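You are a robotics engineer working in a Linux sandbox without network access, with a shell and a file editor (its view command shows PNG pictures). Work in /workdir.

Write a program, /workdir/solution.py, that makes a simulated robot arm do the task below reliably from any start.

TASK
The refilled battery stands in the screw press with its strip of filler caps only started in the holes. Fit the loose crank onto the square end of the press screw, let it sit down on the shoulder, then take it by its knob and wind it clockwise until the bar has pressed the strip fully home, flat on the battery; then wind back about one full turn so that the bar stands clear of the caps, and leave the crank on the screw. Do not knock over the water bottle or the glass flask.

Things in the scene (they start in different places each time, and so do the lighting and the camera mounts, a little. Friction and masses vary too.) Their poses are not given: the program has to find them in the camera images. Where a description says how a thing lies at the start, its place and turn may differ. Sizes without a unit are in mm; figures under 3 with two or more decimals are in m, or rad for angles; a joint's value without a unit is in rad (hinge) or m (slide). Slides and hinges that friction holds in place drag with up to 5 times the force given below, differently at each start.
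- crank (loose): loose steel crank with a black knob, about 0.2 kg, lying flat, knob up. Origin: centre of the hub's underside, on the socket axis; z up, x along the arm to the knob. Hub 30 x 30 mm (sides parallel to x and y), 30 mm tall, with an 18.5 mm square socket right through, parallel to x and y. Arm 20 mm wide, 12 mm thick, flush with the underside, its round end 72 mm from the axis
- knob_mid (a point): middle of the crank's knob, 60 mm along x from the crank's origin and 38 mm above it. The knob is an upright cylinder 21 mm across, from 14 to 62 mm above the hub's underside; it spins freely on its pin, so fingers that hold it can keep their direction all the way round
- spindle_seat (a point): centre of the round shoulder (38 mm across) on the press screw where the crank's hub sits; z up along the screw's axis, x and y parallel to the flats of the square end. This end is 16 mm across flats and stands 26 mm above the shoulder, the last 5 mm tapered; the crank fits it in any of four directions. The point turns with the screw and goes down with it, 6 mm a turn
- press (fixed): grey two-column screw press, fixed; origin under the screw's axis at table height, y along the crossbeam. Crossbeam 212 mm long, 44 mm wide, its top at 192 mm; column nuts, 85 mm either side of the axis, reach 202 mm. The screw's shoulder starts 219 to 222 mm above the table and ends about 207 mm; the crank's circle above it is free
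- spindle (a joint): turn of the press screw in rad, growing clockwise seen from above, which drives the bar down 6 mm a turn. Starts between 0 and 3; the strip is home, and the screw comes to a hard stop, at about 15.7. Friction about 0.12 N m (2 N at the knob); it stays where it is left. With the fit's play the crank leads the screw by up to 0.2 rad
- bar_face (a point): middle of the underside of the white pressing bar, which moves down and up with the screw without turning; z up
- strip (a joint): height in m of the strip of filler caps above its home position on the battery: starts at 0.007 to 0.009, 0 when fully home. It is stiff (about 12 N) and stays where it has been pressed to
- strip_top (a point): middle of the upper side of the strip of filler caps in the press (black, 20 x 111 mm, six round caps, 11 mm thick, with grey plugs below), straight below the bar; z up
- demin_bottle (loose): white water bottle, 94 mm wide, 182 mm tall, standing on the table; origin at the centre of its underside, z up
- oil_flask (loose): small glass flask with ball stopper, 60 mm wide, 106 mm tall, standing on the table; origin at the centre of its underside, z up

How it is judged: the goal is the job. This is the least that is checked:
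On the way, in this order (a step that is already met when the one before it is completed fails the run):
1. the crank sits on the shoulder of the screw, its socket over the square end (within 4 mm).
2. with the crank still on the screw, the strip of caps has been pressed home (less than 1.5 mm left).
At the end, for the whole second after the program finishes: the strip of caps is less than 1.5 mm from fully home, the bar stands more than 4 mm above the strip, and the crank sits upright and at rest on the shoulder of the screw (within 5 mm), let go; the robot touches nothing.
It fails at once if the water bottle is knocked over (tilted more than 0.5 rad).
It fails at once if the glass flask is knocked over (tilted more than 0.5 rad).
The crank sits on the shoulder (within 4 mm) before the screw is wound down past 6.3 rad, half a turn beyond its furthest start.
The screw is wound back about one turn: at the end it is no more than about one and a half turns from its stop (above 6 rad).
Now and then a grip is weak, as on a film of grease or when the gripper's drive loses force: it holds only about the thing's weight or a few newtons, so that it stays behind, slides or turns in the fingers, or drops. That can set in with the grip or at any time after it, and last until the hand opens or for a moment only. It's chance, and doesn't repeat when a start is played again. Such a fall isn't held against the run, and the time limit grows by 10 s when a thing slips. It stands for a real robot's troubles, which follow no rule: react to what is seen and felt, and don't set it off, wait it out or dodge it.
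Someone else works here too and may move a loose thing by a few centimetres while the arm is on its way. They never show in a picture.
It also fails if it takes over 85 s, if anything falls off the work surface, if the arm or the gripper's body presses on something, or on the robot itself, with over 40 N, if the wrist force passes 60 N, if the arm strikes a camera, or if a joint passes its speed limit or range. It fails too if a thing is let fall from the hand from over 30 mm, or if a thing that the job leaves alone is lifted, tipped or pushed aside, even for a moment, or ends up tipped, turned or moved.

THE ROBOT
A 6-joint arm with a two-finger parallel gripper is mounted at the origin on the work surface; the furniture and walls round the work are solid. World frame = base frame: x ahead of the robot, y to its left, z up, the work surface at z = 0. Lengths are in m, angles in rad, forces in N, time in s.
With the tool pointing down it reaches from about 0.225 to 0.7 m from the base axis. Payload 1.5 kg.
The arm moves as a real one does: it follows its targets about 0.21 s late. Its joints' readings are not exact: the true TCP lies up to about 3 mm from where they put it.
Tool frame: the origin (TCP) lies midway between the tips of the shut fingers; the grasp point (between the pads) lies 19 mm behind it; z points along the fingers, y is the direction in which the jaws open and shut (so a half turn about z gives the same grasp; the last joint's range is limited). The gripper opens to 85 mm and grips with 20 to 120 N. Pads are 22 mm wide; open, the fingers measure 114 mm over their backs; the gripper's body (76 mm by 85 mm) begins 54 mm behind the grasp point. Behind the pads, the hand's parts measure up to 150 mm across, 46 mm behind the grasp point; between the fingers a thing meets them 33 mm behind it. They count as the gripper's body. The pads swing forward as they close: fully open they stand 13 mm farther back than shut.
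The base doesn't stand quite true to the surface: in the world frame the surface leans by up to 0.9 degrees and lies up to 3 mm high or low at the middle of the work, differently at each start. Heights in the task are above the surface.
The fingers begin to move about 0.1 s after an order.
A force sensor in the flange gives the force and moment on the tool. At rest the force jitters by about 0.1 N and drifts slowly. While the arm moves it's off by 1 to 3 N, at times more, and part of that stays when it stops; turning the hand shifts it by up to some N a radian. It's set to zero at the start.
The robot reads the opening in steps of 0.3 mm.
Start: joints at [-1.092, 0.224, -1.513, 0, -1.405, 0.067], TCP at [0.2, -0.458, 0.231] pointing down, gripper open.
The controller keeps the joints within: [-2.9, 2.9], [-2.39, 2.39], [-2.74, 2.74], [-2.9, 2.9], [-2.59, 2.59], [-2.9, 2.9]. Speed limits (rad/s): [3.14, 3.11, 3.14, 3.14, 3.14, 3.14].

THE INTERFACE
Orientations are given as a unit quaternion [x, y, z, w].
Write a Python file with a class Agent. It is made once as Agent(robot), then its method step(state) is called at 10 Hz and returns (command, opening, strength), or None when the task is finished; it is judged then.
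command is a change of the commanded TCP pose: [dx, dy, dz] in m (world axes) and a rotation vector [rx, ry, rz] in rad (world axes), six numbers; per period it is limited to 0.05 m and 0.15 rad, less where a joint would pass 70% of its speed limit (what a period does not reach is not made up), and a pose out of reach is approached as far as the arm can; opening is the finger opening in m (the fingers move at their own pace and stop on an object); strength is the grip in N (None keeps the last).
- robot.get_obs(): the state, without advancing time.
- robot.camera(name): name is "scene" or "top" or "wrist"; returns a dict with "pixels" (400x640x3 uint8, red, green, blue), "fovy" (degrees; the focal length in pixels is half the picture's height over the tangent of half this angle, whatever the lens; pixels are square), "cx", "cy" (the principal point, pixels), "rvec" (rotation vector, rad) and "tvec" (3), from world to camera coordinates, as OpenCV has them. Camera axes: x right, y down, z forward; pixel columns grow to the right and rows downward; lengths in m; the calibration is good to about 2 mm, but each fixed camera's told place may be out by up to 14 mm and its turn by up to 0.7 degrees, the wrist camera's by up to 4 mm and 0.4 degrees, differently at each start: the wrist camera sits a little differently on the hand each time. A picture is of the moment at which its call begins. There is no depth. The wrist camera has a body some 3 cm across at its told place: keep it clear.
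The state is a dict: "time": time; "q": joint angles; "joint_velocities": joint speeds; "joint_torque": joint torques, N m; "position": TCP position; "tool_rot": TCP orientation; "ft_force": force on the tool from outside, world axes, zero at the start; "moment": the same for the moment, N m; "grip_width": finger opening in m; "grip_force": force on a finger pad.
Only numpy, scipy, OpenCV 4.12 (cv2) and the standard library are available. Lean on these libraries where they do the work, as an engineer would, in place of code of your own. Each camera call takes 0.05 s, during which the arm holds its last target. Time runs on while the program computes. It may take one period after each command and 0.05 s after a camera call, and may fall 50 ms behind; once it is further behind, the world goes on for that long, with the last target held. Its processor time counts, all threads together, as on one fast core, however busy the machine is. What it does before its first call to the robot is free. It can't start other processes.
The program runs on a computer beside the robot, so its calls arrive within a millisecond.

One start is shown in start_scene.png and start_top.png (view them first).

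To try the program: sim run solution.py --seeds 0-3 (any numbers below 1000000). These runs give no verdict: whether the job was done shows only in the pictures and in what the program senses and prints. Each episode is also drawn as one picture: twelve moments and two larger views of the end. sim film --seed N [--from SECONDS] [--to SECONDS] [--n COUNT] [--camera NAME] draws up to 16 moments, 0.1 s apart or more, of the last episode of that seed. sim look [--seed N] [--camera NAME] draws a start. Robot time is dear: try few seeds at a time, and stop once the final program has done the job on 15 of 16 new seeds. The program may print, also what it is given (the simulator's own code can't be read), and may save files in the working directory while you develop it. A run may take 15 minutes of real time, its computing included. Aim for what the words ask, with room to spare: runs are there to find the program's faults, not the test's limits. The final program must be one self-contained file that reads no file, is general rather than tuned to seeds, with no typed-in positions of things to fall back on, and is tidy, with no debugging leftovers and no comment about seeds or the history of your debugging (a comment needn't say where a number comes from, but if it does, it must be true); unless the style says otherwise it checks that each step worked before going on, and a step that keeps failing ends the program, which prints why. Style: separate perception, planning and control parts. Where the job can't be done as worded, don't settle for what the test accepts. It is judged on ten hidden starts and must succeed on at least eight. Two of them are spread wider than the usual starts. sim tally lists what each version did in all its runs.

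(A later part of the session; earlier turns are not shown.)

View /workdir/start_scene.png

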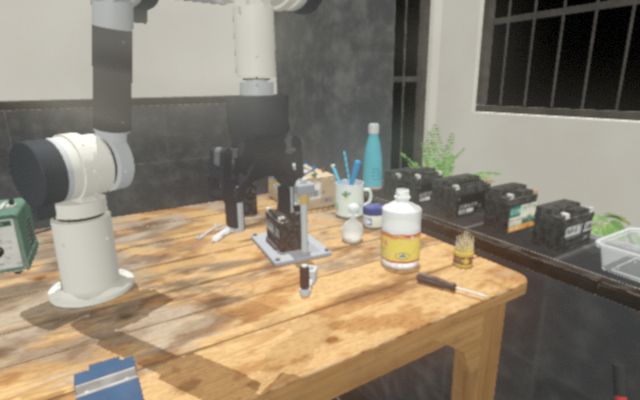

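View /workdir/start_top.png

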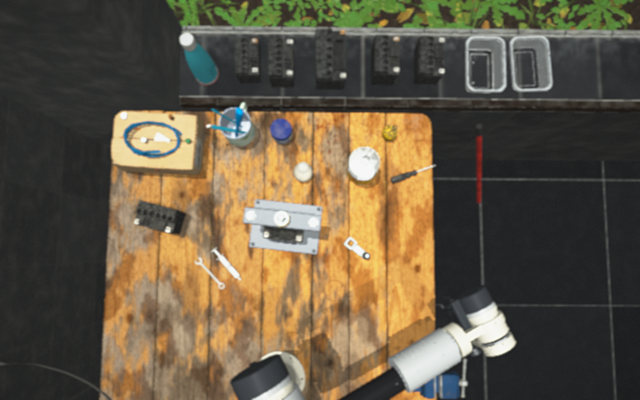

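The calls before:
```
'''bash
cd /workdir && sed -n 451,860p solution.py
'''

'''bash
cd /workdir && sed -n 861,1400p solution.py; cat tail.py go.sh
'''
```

```text

def crank_shape():
    hub, arm = HUB_HALF - 0.5 * MM, ARM_HALF - 0.3 * MM
    height, walls = (0.5 * MM, HUB_TOP - 0.5 * MM), ((SOCKET_HALF, hub), (-hub, -SOCKET_HALF))
    knob = Cylinder(KNOB_RADIUS, (KNOB_BOTTOM + 3 * MM, KNOB_TOP - 4 * MM), KNOB_X)
    arm_end = circle(12 * MM, ARM_TOP, KNOB_X, 1.5 * MM)
    edges = [square(HUB_HALF, HUB_TOP, 0.5 * MM), square(HUB_HALF, 0, 0.5 * MM, facing=-1),
             uprights(HUB_HALF, 2 * MM, HUB_TOP - 2 * MM, 2.5 * MM),
             square(SOCKET_HALF, HUB_TOP), square(SOCKET_HALF, 0), arm_end[arm_end[:, 0] > KNOB_X - 5 * MM],
             circle(KNOB_RADIUS, KNOB_TOP, KNOB_X, 4.5 * MM, polarity=DARK_LEFT),
             circle(KNOB_RADIUS, KNOB_BOTTOM, KNOB_X, 4.5 * MM, facing=-1, polarity=DARK_LEFT),
             circle(CAP_RADIUS, CAP_TOP, KNOB_X, polarity=BRIGHT_LEFT)]
    edges += [segment((HUB_HALF, side * ARM_HALF, z), (52 * MM, side * ARM_HALF, z),
                      outward=(0, side, facing), rounding=1.5 * MM)
              for side in span(1) for z, facing in ((0, -1), (ARM_TOP, 1))]
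    solids = [Box(wall, span(hub), height) for wall in walls] + [Box(span(hub), wall, height) for wall in walls]
    solids += [Box((HUB_HALF, KNOB_X), span(arm), (0.3 * MM, ARM_TOP - 0.3 * MM)),
               Cylinder(KNOB_RADIUS - 0.3 * MM, knob.z, KNOB_X)]
    return Shape(edges, solids, [knob])


def beam_shape():
    x, y, z = BEAM_HALF_WIDTH, BEAM_HALF_LENGTH, BEAM_TOP
    edges = [circle(BUSH_RADIUS, z)]
    for side in span(1):
        edges += [segment((side * x, -0.1, z), (side * x, 0.1, z), 8 * MM, (side, 0, 1), 1.5 * MM),
                  segment((-0.02, side * y, z), (0.02, side * y, z), 5 * MM, (0, side, 1), 1.5 * MM)]
    return Shape(edges, [Cylinder(BUSH_RADIUS, (BEAM_TOP, BEAM_TOP + 5 * MM)),
                         Cylinder(SHOULDER_RADIUS + 2 * MM, (SHOULDER_START - 8 * MM, SHOULDER_START)),
                         Cylinder(12 * MM, (BEAM_TOP, SHOULDER_START + SQUARE_TOP))])


def pads_shape(opening):
    """The light grey sides of the finger pads, in the tool frame."""
    tip, edges = -pad_setback(opening), []
    for side in span(1):
        face, inner, outer = side * (opening / 2 + np.array([0, PAD_RUBBER, PAD_THICKNESS]))
        edges += [segment((PAD_HALF, inner, tip), (PAD_HALF, inner, tip - 35 * MM), 2 * MM, polarity=BRIGHT_LEFT * side),
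                  segment((PAD_HALF, outer, tip - 10 * MM), (PAD_HALF, outer, tip - 35 * MM), 2 * MM,
                          polarity=DARK_LEFT * side),
                  segment((PAD_HALF, face, tip), (PAD_HALF, outer, tip), 0.6 * MM)]
    return Shape(edges)


CRANK, BEAM = crank_shape(), beam_shape()
SHOULDER = Shape([circle(SHOULDER_RADIUS, z) for z in (0, -SHOULDER_THICKNESS)],
                 [Cylinder(SHOULDER_RADIUS, (-SHOULDER_THICKNESS, 0)), Cylinder(11 * MM, (0, SQUARE_TOP))])
SQUARE_END = Shape([square(SQUARE_HALF, 0), square(SQUARE_HALF, TAPER_START), square(TIP_HALF, SQUARE_TOP),
                    uprights(SQUARE_HALF, 0, TAPER_START)],
                   [Box(span(SQUARE_HALF), span(SQUARE_HALF), (0, TAPER_START)),
                    Box(span(TIP_HALF), span(TIP_HALF), (0, SQUARE_TOP))])


def find_edges(view, edges, place, reach):
    """For each edge point: the likeliest edge pixel within reach, the normal, and a weight (0 to 1)."""
    pixels = view.project(edges[:, :3], place)
    tangents = view.project(edges[:, :3] + 0.1 * MM * edges[:, 3:6], place) - pixels
    tangents /= norm(tangents, axis=1, keepdims=True)
    normals = tangents[:, ::-1] * (1, -1)  # to the left
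    offsets = np.arange(-reach - 1, reach + 1.1, 0.5)
    profile = 0
    for along in (-1.5, 0, 1.5):
        at = (pixels + along * tangents)[:, None] + normals[:, None] * offsets[:, None]
        profile = profile + cv2.remap(view.smooth, at.astype(np.float32), None, cv2.INTER_LINEAR,
                                      borderMode=cv2.BORDER_REPLICATE) / 3
    change = profile[:, 2:] - profile[:, :-2]
    step = norm(change, axis=2) * (change.sum(axis=2) * edges[:, 6:] >= 0)
    step[((pixels < 3) | (pixels > np.array(view.pixels.shape[1::-1]) - 4)).any(axis=1)] = 0
    contrast = step / (profile[:, 1:-1].mean(axis=2) + 25)
    strength, offsets = (contrast / (contrast + 0.04))[:, 1:-1], offsets[2:-2]
    before, middle, after = step[:, :-2], step[:, 1:-1], step[:, 2:]
    merit = strength * (middle >= before) * (middle > after) * np.exp(-0.5 * (offsets / reach) ** 2)
    pick = np.arange(len(edges)), merit.argmax(axis=1)
    bend = np.minimum(before[pick] - 2 * middle[pick] + after[pick], -1e-6)
    shift = offsets[pick[1]] + np.clip(0.25 * (before[pick] - after[pick]) / bend, -0.25, 0.25)
    return pixels + normals * shift[:, None], normals, strength[pick] * (merit[pick] > 0)


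def edge_score(view, shape, place):
    """How well the picture's edges lie on those of the shape, from 0 to 1."""
    edges = shape.visible_edges(view, place)
    if len(edges) < 30:
        return 0.0
    found, _, weight = find_edges(view, edges, place, 2.5)
    miss = norm(found - view.project(edges[:, :3], place), axis=1)
    return float(np.mean(np.minimum(2 * weight, 1) * np.exp(-0.5 * miss ** 2)))


def fit_edges(parts, places, spread, reaches, start=None):
    """The parameters, expected within their spread of zero, that best fit shapes to pictures.

    parts lists (view, shape); places(parameters) gives the pose of each part.
    reaches lists how many pixels to search for the edges in each round.
    """
    spread = np.asarray(spread, float)
    scaled = np.zeros(len(spread)) if start is None else start / spread

    def residuals(guess, matches, scale):
        out = [0.3 * guess]
        for (view, _), place, match in zip(parts, places(guess * spread), matches):
            if match:
                points, found, normals, weight = match
                miss = np.sum((view.project(points, place) - found) * normals, axis=1)
                out.append(weight * scale * np.sign(miss) * np.sqrt(np.log1p((miss / scale) ** 2)))
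        return np.concatenate(out)

    for reach in reaches:
        matches = []
        for (view, shape), place in zip(parts, places(scaled * spread)):
            edges = shape.visible_edges(view, place)
            matches.append((edges[:, :3], *find_edges(view, edges, place, reach)) if len(edges) else None)
        scaled = least_squares(residuals, scaled, args=(matches, 0.25 * reach), max_nfev=6, ftol=1e-3).x
    return scaled * spread


def nudge(parameters):
    return pose(parameters[:3], *parameters[3:6])


def calibrate_on_pads(views):
    """The correction of the wrist camera's told pose that puts the open pads where they are seen, or None."""
    pads = pads_shape(views[0].opening)

    def places(x):
        correction = nudge(x)
        return [inv(view.from_world) @ correction @ view.from_world @ view.hand for view in views]

    def score(x, count=None):
        return np.mean([edge_score(view, pads, place) for view, place in zip(views[:count], places(x))])

    steps = np.linspace(-4.8, 4.8, 9) * MM
    starts = [max(np.pad(grid(steps, steps, [depth]), ((0, 0), (0, 3))), key=lambda x: score(x, 1))
              for depth in steps[::2]]
    best = max((fit_edges([(view, pads) for view in views], places, [3 * MM] * 3 + [0.002] * 3, [4, 3, 2, 2], start)
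                for start in starts), key=score)
    return nudge(best) if score(best) > 0.85 else None


def measure_screw(views, press):
    """The press's pose, the seat's pose, and whether the fit is beyond doubt."""
    def frames(x):
        beam = press @ pose(x[:3], x[3])
        return beam, beam @ pose((0, 0, SHOULDER_START + x[4]), x[5])

    def places(x):
        beam, seat = frames(x)
        return [place for place in (beam, seat, seat) for _ in views]

    def score(shape, place):
        return np.mean([edge_score(view, shape, place) for view in views])

    parts = [(view, shape) for shape in (BEAM, SHOULDER, SQUARE_END) for view in views]
    spread = [4 * MM] * 3 + [0.05, 1 * MM, 1.0]
    x = fit_edges(parts[:-len(views)], places, spread, [9, 6, 4, 2.5])
    turns = np.linspace(-np.pi / 4, np.pi / 4, 30, endpoint=False)
    scores = np.array([score(SQUARE_END, frames(x)[1] @ pose(yaw=turn)) for turn in turns])
    x[5] = turns[scores.argmax()]
    runner_up = scores[np.abs(wrap(4 * (turns - x[5]))) > 1].max()
    beam, seat = frames(fit_edges(parts, places, spread, [2.5, 2], x))
    views_agree = min(edge_score(view, SHOULDER, seat) for view in views) > 0.55
    return beam, seat, views_agree and scores.max() > runner_up + 0.08


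def fit_crank(view, guess, spread):
    """(edge score, pose) of the crank near a guess; spread is for x, y, z, yaw, pitch and roll."""
    crank = guess @ nudge(fit_edges([(view, CRANK)], lambda x: [guess @ nudge(x)], spread, [9, 6, 4, 2.5, 2]))
    return edge_score(view, CRANK, crank), crank


CRANK_SEEN, CRANK_CLEAR = 0.62, 0.78  # edge scores: the least that counts, and one that ends the search


def find_lying_crank(view, last, height_doubt):
    """The pose of the crank lying knob up near where it was last seen, from a wrist view, or None."""
    matches = match_pattern(view, view.without_fingers(view.greyness()), crank_pattern(-0.6), last[:3, 3], 0.09,
                            2 * MM, np.arange(0, 2 * np.pi, 0.1), count=3)
    likeliest, *others = (place for _, place in matches)
    best, crank = 0, None
    for guess in (likeliest, last, likeliest @ pose(yaw=0.06), likeliest @ pose(yaw=-0.06), *others):
        best, crank = max((best, crank), fit_crank(view, guess, [4 * MM, 4 * MM, height_doubt, 0.1, 0.002, 0.002]), key=first)
        if best > CRANK_CLEAR:
            break
    return pose(crank[:3, 3], yaw_of(crank)) if best > CRANK_SEEN else None


def squared(held):
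    """A crank's pose in the tool frame as the closed pads leave it: the hub flat between them."""
    face = held[:3, np.abs(held[1, :3]).argmax()]
    turn, _ = Rotation.align_vectors([(0, np.sign(face[1]), 0)], [face])
    centre = apply(held, (0, 0, 0.02)) * (1, 0, 1)
    held = held.copy()
    held[:3, :3] = turn.as_matrix() @ held[:3, :3]
    held[:3, 3] = centre - 0.02 * held[:3, 2]
    return held


def find_held_crank(view, expected):
    """The crank's pose in the tool frame, or None if it has slid or turned too far between the pads."""
    def in_hand(x):
        return pose((0, 0, -0.01)) @ nudge(x) @ pose((0, 0, 0.01)) @ expected

    def fit(start):
        spread = [3 * MM, 0.5 * MM, 3 * MM, 0.02, 0.1, 0.02]
        x = fit_edges([(view, CRANK)], lambda x: [view.hand @ in_hand(x)], spread, [9, 6, 4, 2.5, 2], start)
        return edge_score(view, CRANK, view.hand @ in_hand(x)), in_hand(x)

    score, held = fit(np.zeros(6))
    if score < 0.73:
        starts = [np.array([x, 0, z, 0, turn, 0]) for x in (-1.5 * MM, 1.5 * MM) for z in (0, 3 * MM)
                  for turn in np.linspace(-0.32, 0.32, 9)]
        starts.sort(key=lambda x: -edge_score(view, CRANK, view.hand @ in_hand(x)))
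        score, held = max([(score, held)] + [fit(start) for start in starts[:3]], key=first)
    return squared(held) if score > CRANK_SEEN else None


def find_fitted_crank(view, seat, angle, doubt):
    """The pose of the crank on or near the seat, pointing within doubt of an angle, or None."""
    guesses = [pose(seat, angle + turn) for turn in np.arange(-doubt, doubt + 0.01, 0.05)]
    guesses.sort(key=lambda guess: -edge_score(view, CRANK, guess))
    best, crank = 0, None
    for guess in guesses[:2] + [shifted(guesses[0], height * MM * UP) for height in (7, 14)]:
        best, crank = max((best, crank), fit_crank(view, guess, [1 * MM, 1 * MM, 3 * MM, 0.1, 0.05, 0.03]), key=first)
        if best > CRANK_CLEAR:
            break
    return crank if best > CRANK_SEEN else None


# ======================================================================================
# Planning
# ======================================================================================

TRAVEL_HEIGHT = 0.285  # of the TCP: the hand and a crank in it pass over everything
TWIST_LIMIT = 2.62
WANTED_CLEARANCE, TIGHT_CLEARANCE, LEAST_CLEARANCE = 22 * MM, 11 * MM, 3 * MM

Grasp = namedtuple("Grasp", "hand opening clearance by_knob", defaults=[False])


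def twist(hand):
    """The hand's yaw against the direction from the base; it is what the last joint has to turn."""
    return wrap(yaw_of(hand) - bearing(hand[:3, 3]))


def backed_off(hand, rise):
    """The hand drawn back along its own axis until it is higher by the given amount."""
    return hand @ pose((0, 0, rise / hand[2, 2]))


PITCHES = (0, -0.14, 0.14, -0.28, 0.28)


def grasp_at(centre, yaw, pitch):
    """The hand with the front part of its pads at a point, leaning about the jaws' axis."""
    return pose(centre, yaw, pitch) @ downward((0, 0, -0.01), 0)


def hub_grasps():
    """(hand in the crank's frame, opening, cost) of the ways to hold the hub; a cost counts as lost clearance."""
    for quarter, pitch in product(range(4), PITCHES):
        yaw, cost = quarter * np.pi / 2, 0.02 * abs(pitch)
        if quarter % 2 == 0:
            yield grasp_at((4 * MM, 0, 18 * MM), yaw, pitch), 44 * MM, cost
        else:  # one finger stands over the arm, so it cannot go as deep
            yield grasp_at((-1 * MM, 0, (25.5 + 10 * abs(pitch)) * MM), yaw, pitch), 38 * MM, cost + 0.008


def knob_grasps():
    """The same for the top of the knob."""
    for yaw, pitch in product(np.arange(0, 2 * np.pi, np.pi / 8), PITCHES):
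        yield grasp_at((KNOB_X, 0, 52 * MM), yaw, pitch), 32 * MM, 0.02 * abs(pitch)


def clearance(points, scene):
    things = zip(scene, (PRESS_SOLIDS, BOTTLE_SOLIDS, FLASK_SOLIDS))
    return min(solid.distance(local).min() for place, solids in things
               for local in [apply(inv(place), points)] for solid in solids)


def best_grasp(grasps, crank, scene, camera, present):
    """Of the given grasps, the one that keeps best clear of things on its way in and out, along the hand's axis."""
    camera_body = Box(*[(c - 0.018, c + 0.018) for c in camera])
    outlines, options = {}, []
    for in_crank, opening, cost in grasps:
        hand = crank @ in_crank
        if abs(twist(hand)) < TWIST_LIMIT:
            options.append((cost + 0.0015 * abs(twist(hand) - twist(present)), hand, opening))
    best, best_merit = None, -np.inf
    for cost, hand, opening in sorted(options, key=first):
        if WANTED_CLEARANCE - cost < best_merit:
            break
        if opening not in outlines:
            outlines[opening] = np.vstack([solid.surface(0.02) for solid in hand_solids(opening) + [camera_body]])
        body = apply(hand, outlines[opening])
        load = apply(crank, CRANK.edges[::6, :3])
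        way = np.outer(np.arange(0, 0.21, 0.03), -hand[:3, 2])
        points = np.vstack([(body + way[:, None]).reshape(-1, 3), (load + way[1:, None]).reshape(-1, 3)])
        room = clearance(points[points[:, 2] < 0.24], scene)
        if min(room, WANTED_CLEARANCE) - cost > best_merit:
            best, best_merit = Grasp(hand, opening, room), min(room, WANTED_CLEARANCE) - cost
    return best


def plan_grasp(crank, scene, camera, present):
    """A grasp of the hub; where the hub is hemmed in, a grasp of the knob, to move the crank by."""
    grasp = best_grasp(hub_grasps(), crank, scene, camera, present)
    if grasp.clearance < TIGHT_CLEARANCE:
        other = best_grasp(knob_grasps(), crank, scene, camera, present)
        if other.clearance > grasp.clearance + 3 * MM:
            return other._replace(by_knob=True)
    return grasp


def plan_free_spot(points, room, near):
    """A point within easy reach with plenty of bare table round it, close to a given one."""
    radius = norm(points, axis=1)
    merit = np.minimum(room, 0.14) - 0.05 * norm(points - near, axis=1) - ((radius < 0.33) | (radius > 0.56))
    return points[merit.argmax(), :2]


def plan_fit(seat, held, present):
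    """Of the four poses in which the crank fits the seat, the one that suits the arm best."""
    def awkwardness(crank):
        turn = twist(crank @ inv(held))
        return abs(turn - twist(present)) + 10 * max(abs(turn) - 2.0, 0)

    return min((seat @ pose(yaw=quarter * np.pi / 2) for quarter in range(4)), key=awkwardness)


def fit_to_carry(held):
    """Whether the pads have enough of the hub, stand clear of its underside, and need not lean too far."""
    tips = apply(inv(held), [(-PAD_HALF, 0, 0), (PAD_HALF, 0, 0)])
    return tips[:, 2].min() > 1 * MM and tips[:, 2].mean() < 22 * MM and tilt_of(FLIP @ held) < 0.45


def path(start, goal, speed, spin=1.35):
    """Poses, one a period, that lead from start to goal without overturning the last joint."""
    ends = []
    for hand in (start, goal):
        _, pitch, roll = Rotation.from_matrix((hand @ FLIP)[:3, :3]).as_euler("ZYX")
        ends.append(np.r_[hand[:3, 3], bearing(hand[:3, 3]) + twist(hand), pitch, roll])
    change = ends[1] - ends[0]
    cruise = max(norm(change[:3]) / speed, norm(change[3:]) / spin, abs(twist(goal) - twist(start)) / (1.3 * spin))
    ramp = 3 if cruise > 0.25 else 2
    steps = np.convolve(np.ones(int(np.ceil(cruise / 0.1)) or 1), np.ones(ramp))
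    return [nudge(ends[0] + share * change) @ FLIP for share in np.cumsum(steps) / steps.sum()]


# ======================================================================================
# Control
# ======================================================================================

class Arm:
    """The arm, its hand and its senses. Its motions are generators that yield one command a period."""

    def __init__(self, robot):
        self.robot = robot
        self.state = self.target = None
        self.opening, self.strength = FULLY_OPEN, 40.0
        self.force_zero = np.zeros(3)
        self.camera_correction = np.eye(4)

    @staticmethod
    def pose_in(state):
        hand = pose(state["position"])
        hand[:3, :3] = Rotation.from_quat(state["tool_rot"]).as_matrix()
        return hand

    @property
    def hand(self):
        return self.pose_in(self.state)

    @property
    def width(self):
        return self.state["grip_width"]

    @property
    def force(self):
        return np.asarray(self.state["ft_force"]) - self.force_zero

    def sense(self, state):
        self.state = state
        if self.target is None:
            self.target = self.hand

    def tare(self):
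        self.force_zero = np.array(self.state["ft_force"])

    def look(self, camera="wrist"):
        state = self.robot.get_obs()
        correction = self.camera_correction if camera == "wrist" else np.eye(4)
        return View(self.robot.camera(camera), self.pose_in(state), state["grip_width"], correction)

    def command(self, target):
        turn = Rotation.from_matrix(target[:3, :3] @ self.target[:3, :3].T).as_rotvec()
        change = np.r_[target[:3, 3] - self.target[:3, 3], turn]
        self.target = target
        return change, self.opening, self.strength

    def wait(self, periods):
        for _ in range(periods):
            yield self.command(self.target)

    def settle(self):
        """Wait until the arm is at rest."""
        yield from self.wait(2)
        for _ in range(8):
            before = self.hand
            yield from self.wait(1)
            if np.abs(self.hand - before)[:3, 3].max() < 0.8 * MM and np.abs(self.hand - before).max() < 0.005:
                break
```

```text

    def travel(self, goal, speed=0.35, stop=None):
        """Lead the target to a pose without waiting for the arm. Returns False if stop() came true."""
        for target in path(self.target, goal, speed):
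            if stop and stop():
                return False
            yield self.command(target)
        return True

    def move(self, goal, speed=0.35, stop=None):
        """Go to a pose through free space and come to rest. Returns False if stop() came true."""
        for _ in range(3):
            if not (yield from self.travel(goal, speed, stop)):
                return False
            yield from self.settle()
            lost = np.abs(self.hand - self.target)
            if lost[:3, 3].max() < 4 * MM and lost.max() < 0.03:
                return not (stop and stop())
            self.target = self.hand  # the controller has dropped part of a command
        raise JobError(f"the arm cannot reach {np.round(goal[:3, 3], 3)}")

    def probe(self, goal, speed, limit):
        """Go to a pose, but stop where the force changes by more than the limit. Returns whether it got there."""
        self.tare()
        for target in path(self.target, goal, speed) + [goal] * 3:
            if norm(self.force) > limit:
                yield self.command(self.hand)
                return False
            yield self.command(target)
        return True

    def rise(self, height=TRAVEL_HEIGHT, stop=None):
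        """Draw the hand back along its axis, if it is below the given height."""
        if self.target[2, 3] > height - 1 * MM:
            return True
        return (yield from self.travel(backed_off(self.target, height - self.target[2, 3]), stop=stop))

    def holds(self, size):
        """Whether the pads press properly on a thing of the given size."""
        return -5 * MM < self.width - size < 2.5 * MM and self.state["grip_force"] > 0.4 * self.strength

    def set_fingers(self, opening, strength=None):
        """Open or close the fingers and wait until they have stopped."""
        self.opening, self.strength = opening, strength or self.strength
        yield from self.wait(2)
        for _ in range(10):
            before = self.width
            yield from self.wait(1)
            if abs(self.width - before) < 0.5 * MM:
                break


class Job:
    """The steps of the job, each checked before the next begins."""

    HUB_GRIP, KNOB_GRIP, LIGHT_GRIP = 80.0, 30.0, 20.0
    KNOB_OPENING, KNOB_GRASP_HEIGHT = 45 * MM, 22 * MM
    FAST, SLOW = 0.15, 0.07  # turn of the crank in a period
    STOP_FORCE, JAM_FORCE = 5.0, 20.0  # on the knob, over the screw's usual drag

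    def __init__(self, arm):
        self.arm = arm
        self.scene = self.seat = self.camera = self.parked = self.room = None
        self.first_angle = self.angle = None  # direction of the crank on the screw, counted through whole turns
        self.drags = []  # forces against the knob while the screw ran freely
        self.free_angle = None  # the last angle at which it did

    def run(self):
        crank = self.look_round()
        yield from self.locate_screw()
        yield from self.mount_crank(crank)
        yield from self.wind_home()
        yield from self.wind_back()
        yield from self.arm.move(shifted(self.arm.target, 0.03 * UP))

    # ---- finding things

    def look_round(self):
        """Survey the table from the top. Returns the crank's rough pose or None."""
        arm = self.arm
        self.parked = shifted(arm.hand, (TRAVEL_HEIGHT - arm.hand[2, 3]) * UP)
        top = arm.look("top")
        self.scene, self.room = survey(top), free_room(top)
        return spot_crank(top)

    def locate_screw(self):
        """Look at the screw from two or more sides, calibrate the wrist camera, and measure the screw."""
        arm, rough = self.arm, self.scene.press
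        press, told = rough, []
        for turn, height in ((0.6, TRAVEL_HEIGHT), (-0.7, 0.265), (-1.6, 0.265), (1.4, 0.265)):
            yield from arm.move(downward((*press[:2, 3], height), bearing(press[:3, 3]) + turn))
            told.append(arm.look())
            correction = calibrate_on_pads(told) if len(told) > 1 else None
            views = told if correction is None else [view.corrected(correction) for view in told]
            _, press = max([(0.5, rough)] + [spot_screw(view, rough) for view in views], key=first)
            if correction is not None:
                measured, self.seat, sure = measure_screw(views, press)
                if sure:
                    arm.camera_correction, self.camera = correction, views[0].eye(views[0].hand)
                    top_view_error = (measured - rough)[:3, 3]
                    self.scene = Scene(measured, *(shifted(place, top_view_error) for place in self.scene[1:]))
                    return
        raise JobError("the finger pads or the screw's square end could not be made out from four sides")

    def search_crank(self):
        """Take the arm out of the top view and look for the crank there."""
        yield from self.arm.rise()
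        yield from self.arm.move(self.parked)
        crank = spot_crank(self.arm.look("top"))
        if crank is None:
            raise JobError("the crank is nowhere to be seen lying knob up on the table")
        return crank

    # ---- bringing the crank onto the screw

    def mount_crank(self, crank):
        """Fetch the crank and seat it on the shoulder, starting again whenever the grip fails."""
        arm = self.arm
        for _ in range(5):
            if crank is None:
                crank = yield from self.search_crank()
            crank, grasp = yield from self.reach_for(crank)
            if crank is None:
                continue
            if grasp.by_knob:
                crank = yield from self.move_to_free_spot(crank)
                continue
            held = yield from self.lift(crank)
            if held is not None and (yield from self.carry_and_lower(held)):
                if (yield from self.let_go_and_check()):
                    return
                crank = None
            elif not (yield from self.put_back(grasp.hand, crank)):
                crank = None
        raise JobError("the crank could not be brought onto the screw in five tries")

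    def reach_for(self, crank):
        """Bring the open fingers round the crank, looking again on the way. Returns its pose and the grasp, or Nones."""
        arm = self.arm
        crank = pose((*crank[:2, 3], self.scene.press[2, 3]), yaw_of(crank))
        grasp = plan_grasp(crank, self.scene, self.camera, arm.target)
        yield from arm.rise()
        arm.opening = grasp.opening
        yield from arm.move(downward((*crank[:2, 3], TRAVEL_HEIGHT), yaw_of(grasp.hand)))
        for _ in range(6):
            view, overhead = arm.look(), arm.target[2, 3] > 0.2
            seen = find_lying_crank(view, crank, 0.2 * MM if overhead else 3 * MM)
            if seen is None and overhead:
                break
            if seen is None:
                yield from arm.move(backed_off(arm.target, TRAVEL_HEIGHT - arm.target[2, 3]))
                continue
            crank = seen
            if overhead:
                self.scene = respot_vessels(view, self.scene)
            grasp = plan_grasp(crank, self.scene, self.camera, arm.target)
            if grasp.clearance < LEAST_CLEARANCE:
                raise JobError("there is no room for the hand round the crank")
            arm.opening = grasp.opening
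            ready = backed_off(grasp.hand, 0.07)
            error = inv(ready) @ arm.target
            if norm(error[:3, 3]) < 12 * MM and np.abs(error[:3, :3] - np.eye(3)).max() < 0.16:
                if norm(error[:2, 3]) > 3 * MM:
                    yield from arm.travel(ready, 0.1)
                yield from arm.travel(backed_off(grasp.hand, 0.045), 0.1)
                if (yield from arm.probe(grasp.hand, 0.05, 8)):
                    return crank, grasp
            else:
                yield from arm.rise()
                yield from arm.travel(backed_off(grasp.hand, TRAVEL_HEIGHT - grasp.hand[2, 3]))
            yield from arm.move(ready)
        return None, None

    def move_to_free_spot(self, crank):
        """Carry the crank by its knob to where there is room. Returns its rough pose there, or None."""
        arm, start = self.arm, self.arm.target
        knob = apply(crank, (KNOB_X, 0, 0))
        way = np.r_[plan_free_spot(*self.room, knob), knob[2]] - knob
        end = shifted(start, way)
        if abs(twist(end)) > TWIST_LIMIT or abs(twist(end) - twist(start)) > np.pi:
            end[:3, :3] = (pose(yaw=bearing(end[:3, 3]) - bearing(start[:3, 3])) @ start)[:3, :3]

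        def lost():
            return not arm.holds(2 * KNOB_RADIUS)

        yield from arm.set_fingers(0, self.HUB_GRIP)
        if not (yield from arm.move(backed_off(start, 0.01), 0.1, lost)):
            yield from arm.move(start, 0.1)
            yield from arm.set_fingers(2 * KNOB_RADIUS + 11 * MM)
            return crank
        yield from arm.travel(backed_off(start, 0.21), 0.25)
        yield from arm.travel(shifted(end, 0.21 * UP), 0.25)
        yield from arm.move(shifted(end, 0.012 * UP), 0.2)
        fell = arm.width < KNOB_RADIUS
        if not fell:
            yield from arm.probe(shifted(end, -6 * MM * UP), 0.012, 5)
        yield from arm.set_fingers(self.KNOB_OPENING)
        return None if fell else shifted(crank, way)

    def hub_lost(self):
        return not self.arm.holds(2 * HUB_HALF)

    def lift(self, crank):
        """Grip the hub and lift it a little. Returns the crank's pose in the tool frame, or None."""
        arm = self.arm
        yield from arm.set_fingers(0, self.HUB_GRIP)
        expected = squared(inv(arm.hand) @ crank)
        if not (yield from arm.move(backed_off(arm.target, 0.02), 0.1, self.hub_lost)):
            return None
        held = find_held_crank(arm.look(), expected)
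        if held is None or tilt_of(inv(expected) @ held) > 0.15 or not fit_to_carry(held):
            return None
        return held

    def carry_and_lower(self, held):
        """Carry the crank to the screw and lower it. Returns whether it may be let go of there."""
        arm = self.arm
        goal = plan_fit(self.seat, held, arm.target)
        above = goal @ pose((0, 0, SQUARE_TOP + 0.012))
        self.first_angle = self.angle = yaw_of(goal)
        if not ((yield from arm.rise(stop=self.hub_lost))
                and (yield from arm.move(above @ inv(held), stop=self.hub_lost))):
            return False
        for miss in [(0, 0), (0, 0), (2, 0), (-2, 0), (0, 2), (0, -2)]:
            held = find_held_crank(arm.look(), held)
            if held is None or not fit_to_carry(held):
                return False
            height = yield from self.lower(shifted(goal @ inv(held), np.r_[miss, 0] * MM))
            if height < 6 * MM or (self.hub_lost() and (height < TAPER_START or arm.width < HUB_HALF)):
                return True
            if not (yield from arm.move(above @ inv(held), 0.1, self.hub_lost)):
                return False
        return False

    def lower(self, seated):
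        """Lower the hand to its seated pose, giving way to side forces. Returns the height left over."""
        arm = self.arm
        height = SQUARE_TOP + 3 * MM
        yield from arm.travel(shifted(seated, height * UP), 0.1)
        yield from arm.wait(3)
        arm.tare()
        aside = np.zeros(3)
        while height > -6 * MM and arm.force[2] < 6 and arm.width > HUB_HALF:
            if norm(arm.force[:2]) > 1.2:
                aside[:2] += np.clip(0.1 * MM * arm.force[:2], -0.5 * MM, 0.5 * MM)
            height -= 2.5 * MM if 5 * MM < height < 18 * MM else 1.3 * MM
            yield arm.command(shifted(seated, aside + height * UP))
        height = arm.hand[2, 3] - seated[2, 3]
        yield arm.command(shifted(seated, aside + height * UP))
        return height

    def put_back(self, grasp, crank):
        """Lay a badly held crank down where it was picked up, and let go. Returns False if it fell on the way."""
        arm = self.arm

        def fallen():
            return arm.width < 2 * ARM_HALF - 4 * MM

        start = arm.hand[2, 3] - grasp[2, 3]
        if start > 0.06 and not fallen():
            if norm((inv(grasp) @ arm.target)[:2, 3]) > 5 * MM:
                high = TRAVEL_HEIGHT + 0.04  # the crank may hang by its hub
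                yield from arm.rise(high, fallen)
                yield from arm.travel(backed_off(grasp, high - grasp[2, 3]), stop=fallen)
            yield from arm.move(backed_off(grasp, 0.06), stop=fallen)
        if start > 0.06 and fallen():
            return False
        arm.strength = self.LIGHT_GRIP
        arm.tare()
        height, drawn = min(start, 0.06), 0.0
        while height > 2 * MM and drawn < KNOB_X and not fallen():
            if arm.force[2] < 5:
                height -= 2.5 * MM
            elif height > 10 * MM:  # it stands on its far end: draw the hub away so that it swings flat
                drawn += 2.5 * MM
            else:
                break
            yield arm.command(shifted(backed_off(grasp, height), -drawn * crank[:3, 0]))
        yield from arm.wait(2)
        yield from arm.set_fingers(2 * HUB_HALF + 8 * MM)
        return True

    # ---- the crank on the screw

    def seat_at(self, angle):
        """The centre of the shoulder when the crank points along the given angle."""
        return self.seat[:3, 3] + LEAD * (angle - self.first_angle) * UP

    def knob_at(self, angle):
        """Where the TCP holds the knob when the crank points along the given angle."""
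        return self.seat_at(angle) + KNOB_X * heading(angle) + self.KNOB_GRASP_HEIGHT * UP

    def let_go_and_check(self):
        """Let go and hover over the crank. Returns whether the crank sits on the shoulder, after a push if need be."""
        arm = self.arm
        yield from arm.set_fingers(max(arm.width, 2 * KNOB_RADIUS) + 9 * MM)
        clear = self.seat_at(self.angle)[2] + CAP_TOP + 0.01
        yield from arm.rise(clear + max(arm.hand[2, 3] - self.knob_at(self.angle)[2], 0))
        yaw = yaw_of(arm.target)
        for _ in range(3):
            arm.opening = self.KNOB_OPENING
            behind = max(KNOB_X * np.cos(self.angle - yaw), 0) * heading(yaw)  # keeps the fingers out of the view
            hover = (self.knob_at(self.angle) - behind)[:2]
            yield from arm.move(downward((*hover, max(clear, arm.target[2, 3])), yaw), 0.2)
            crank = find_fitted_crank(arm.look(), self.seat_at(self.angle), self.angle, 0.6)
            if crank is None:
                yaw -= 0.8 * np.sign(twist(arm.target))
                continue
            self.angle += wrap(yaw_of(crank) - self.angle)
            gap = crank[:3, 3] - self.seat_at(self.angle)
            if norm(gap[:2]) > 5 * MM:
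                return False
            if gap[2] < 3 * MM:
                return True
            yield from self.push_hub(gap[2])
        return False

    def push_hub(self, gap):
        """Push a crank that has stuck above the shoulder down with the shut fingers."""
        arm = self.arm
        top = downward(self.seat_at(self.angle) + HUB_TOP * UP, yaw_of(arm.target))
        arm.opening = 0
        yield from arm.travel(shifted(top, (CAP_TOP + gap - 0.02) * UP), 0.2)
        yield from arm.move(shifted(top, (gap + 5 * MM) * UP), 0.1)
        yield from arm.probe(shifted(top, -3 * MM * UP), 0.012, 8)
        yield from arm.travel(shifted(top, (CAP_TOP + gap - 0.02) * UP), 0.2)

    def recheck(self):
        if not (yield from self.let_go_and_check()):
            raise JobError("the crank no longer sits on the screw's shoulder")

    def take_knob(self):
        """From above the crank, go down to the knob and grip it. Returns whether the fingers hold it."""
        arm = self.arm
        grasp = downward(self.knob_at(self.angle), yaw_of(arm.target))
        yield from arm.travel(shifted(grasp, (arm.target[2, 3] - grasp[2, 3]) * UP), 0.2)
        yield from arm.wait(1)
        if not (yield from arm.probe(grasp, 0.07, 10)):
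            return False
        yield from arm.wait(2)
        arm.tare()
        yield from arm.set_fingers(0, self.KNOB_GRIP)
        return arm.holds(2 * KNOB_RADIUS)

    def turn_crank(self, end, stop_from):
        """Lead the gripped knob round to an angle, giving way to forces across its path.

        Past the angle stop_from it goes slowly and feels for the screw's stop.
        Returns "done", "stopped", "jammed" or "slipped"; self.angle follows the hand.
        """
        arm = self.arm
        sense, yaw = np.sign(end - self.angle), yaw_of(arm.target)
        led, rate, resting, outcome = self.angle, 0.0, 0, "done"
        offset = arm.target[:3, 3] - self.knob_at(led)
        recent = deque(maxlen=4)
        while resting < 4:
            self.angle += wrap(bearing(arm.hand[:3, 3] - offset - self.seat[:3, 3]) - self.angle)
            outward, force = heading(self.angle), arm.force
            recent.append(-sense * force @ np.cross(UP, outward))
            usual = np.median(self.drags) if len(self.drags) > 10 else 10.0
            excess = sum(recent) / recent.maxlen - usual
            if not arm.holds(2 * KNOB_RADIUS):
                outcome = "slipped"
            elif sense * (self.angle - stop_from) > 0 and excess > self.STOP_FORCE:
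                outcome = "stopped"
            elif recent[-1] - usual > self.JAM_FORCE:
                outcome = "jammed"
            if outcome != "done":
                yield arm.command(downward(self.knob_at(self.angle) + offset, yaw))
                yield from arm.wait(3)
                break
            if rate > self.SLOW:
                self.drags.append(recent[-1])
            if excess < 1 and rate >= self.SLOW:
                self.free_angle = self.angle
            across = np.array([force @ outward, force[2]])
            give = np.clip(0.04 * MM * (across - np.clip(across, -2, (2, 4))), -0.6 * MM, 0.6 * MM)
            offset += give[0] * outward + give[1] * UP
            offset[2] = np.clip(offset[2], -3 * MM, 6 * MM)
            rate = min(rate + 0.03, self.FAST, self.SLOW + 0.25 * max(sense * (stop_from - led), 0), sense * (end - led))
            led += sense * rate
            resting += rate < 1e-6
            yield arm.command(downward(self.knob_at(led) + offset, yaw))
        return outcome

    def wind_home(self):
        """Wind clockwise until the screw's stop is felt."""
        outcome = "no grip"
        for attempt in range(5):
            if attempt:
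                yield from self.recheck()
            if (yield from self.take_knob()):
                outcome = yield from self.turn_crank(self.first_angle - STOP_LATEST - 2, self.first_angle - STOP_EARLIEST)
                if outcome == "stopped":
                    return
        raise JobError(f"the screw's stop was not reached in five tries (last: {outcome})")

    def wind_back(self):
        """Wind back one turn from where the stop began to be felt, let go, and check this by sight."""
        home = np.clip(self.free_angle, self.angle + 0.5, self.angle + 1.5)
        end = home + 2 * np.pi + 2 * PLAY
        for attempt in range(5):
            if attempt == 0 or (yield from self.take_knob()):
                yield from self.turn_crank(end, end)
            yield from self.recheck()
            if self.angle > end - 0.3:
                return
        raise JobError("the screw could not be wound back in five tries")


class Agent:
    def __init__(self, robot):
        self.arm = Arm(robot)
        self.commands = Job(self.arm).run()

    def step(self, state):
        self.arm.sense(state)
        try:
            return next(self.commands, None)
        except JobError as error:
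            print(f"Stopped: {error}.")
            return None

# ---------------- development wrapper
import pickle as _pk, time as _tm, functools as _ft, os as _os
np.set_printoptions(precision=2,suppress=True,linewidth=200)
_D={'log':[],'shots':[],'calls':[]}; _A=[None]
def _t(): return round(_A[0].arm.state['time'],1)
def _fmt(x):
    if isinstance(x,np.ndarray) and x.shape==(4,4):
        M=x if x[2,2]>-.5 else x@FLIP
        return str(np.r_[x[:3,3]*1000,Rotation.from_matrix(M[:3,:3]).as_euler('ZYX')]).replace('  ',' ')
    if isinstance(x,tuple): return '('+', '.join(_fmt(y) for y in x)+')'
    if isinstance(x,float): return f'{x:.3f}'
    return str(x)
_S=[]
_es=edge_score
def edge_score(v,s,p):
    r=_es(v,s,p); _S.append(r); return r
def _w(n):
    f=globals()[n]
    def g(*a,**k):
        t=_tm.process_time(); _S.clear(); r=f(*a,**k)
        _D['calls'].append((n,len(_D['shots'])-1,r if not isinstance(r,tuple) else tuple(r)))
        ex=''
        if n=='measure_screw': sc=np.array(_S[:30*len(a[0])]).reshape(30,-1).mean(1); ex=f'sq {sc.max():.2f} med {np.median(sc):.2f}'
        if n=='find_fitted_crank' and r is not None: ex=f'rel {(r[:3,3]-a[1])*1000}'
        if n=='measure_screw': ex+=f' s0mod {(yaw_of(r[0])-yaw_of(r[1]))%(np.pi/2):.2f}'
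        if n!='plan_grasp' or r.clearance<.02 or r.opening!=.044: print(_t(),n,_fmt(r),f'sc={max(_S[-4:]):.2f} n={len(_S)}' if _S else '',ex,f'cpu={_tm.process_time()-t:.2f}')
        return r
    globals()[n]=g
for _n in 'measure_screw find_lying_crank find_held_crank find_fitted_crank plan_grasp'.split(): _w(_n)
def _wg(n):
    f=getattr(Job,n)
    def g(s,*a,**k):
        t=_t(); _D['phase']=n; r=yield from f(s,*a,**k); _D['phase']=''
        print(t,'-',_t(),'JOB',n,_fmt(r),'' if s.angle is None else f'turned {s.first_angle-s.angle:.2f} free {s.first_angle-(s.free_angle or 0):.2f} drag {np.median(s.drags) if s.drags else 0:.1f}',f'w={s.arm.width*1000:.1f} g={s.arm.state["grip_force"]:.0f}'); return r
    setattr(Job,n,g)
for _n in 'lower turn_crank lift search_crank move_to_free_spot put_back push_hub'.split(): _wg(_n)
_look=Arm.look
def _lk(s,camera='wrist'):
    class R:
        def get_obs(_): return rb.get_obs()
        def camera(_,n):
            c=rb.camera(n); _D['shots'].append([n,c]); return c
    rb=s.robot; s.robot=R(); v=_look(s,camera); s.robot=rb
    _D['shots'][-1]+=[v.hand,v.opening,s.camera_correction if camera=='wrist' else np.eye(4),s.state['time']]; return v
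Arm.look=_lk
_Ag=Agent
class Agent(_Ag):
    def step(s,st):
        _A[0]=s
        if not _D['log']: s.name=f'd/run_{int(_tm.time())%10**5}_{_os.urandom(1).hex()}.pk'
        try: r=super().step(st)
        except Exception:
            import traceback; print(traceback.format_exc()); r=None
        _D['log'].append((st,s.arm.target.copy(),s.arm.force.copy(),_D.get('phase','')))
        if r is None or (st['time']>84 and 'saved' not in _D):
            _D['saved']=1; _pk.dump(_D,open(s.name,'wb')); print('saved',s.name)
        return r
#!/bin/bash
cat solution.py tail.py > dev.py; sim run dev.py --seeds $1
```

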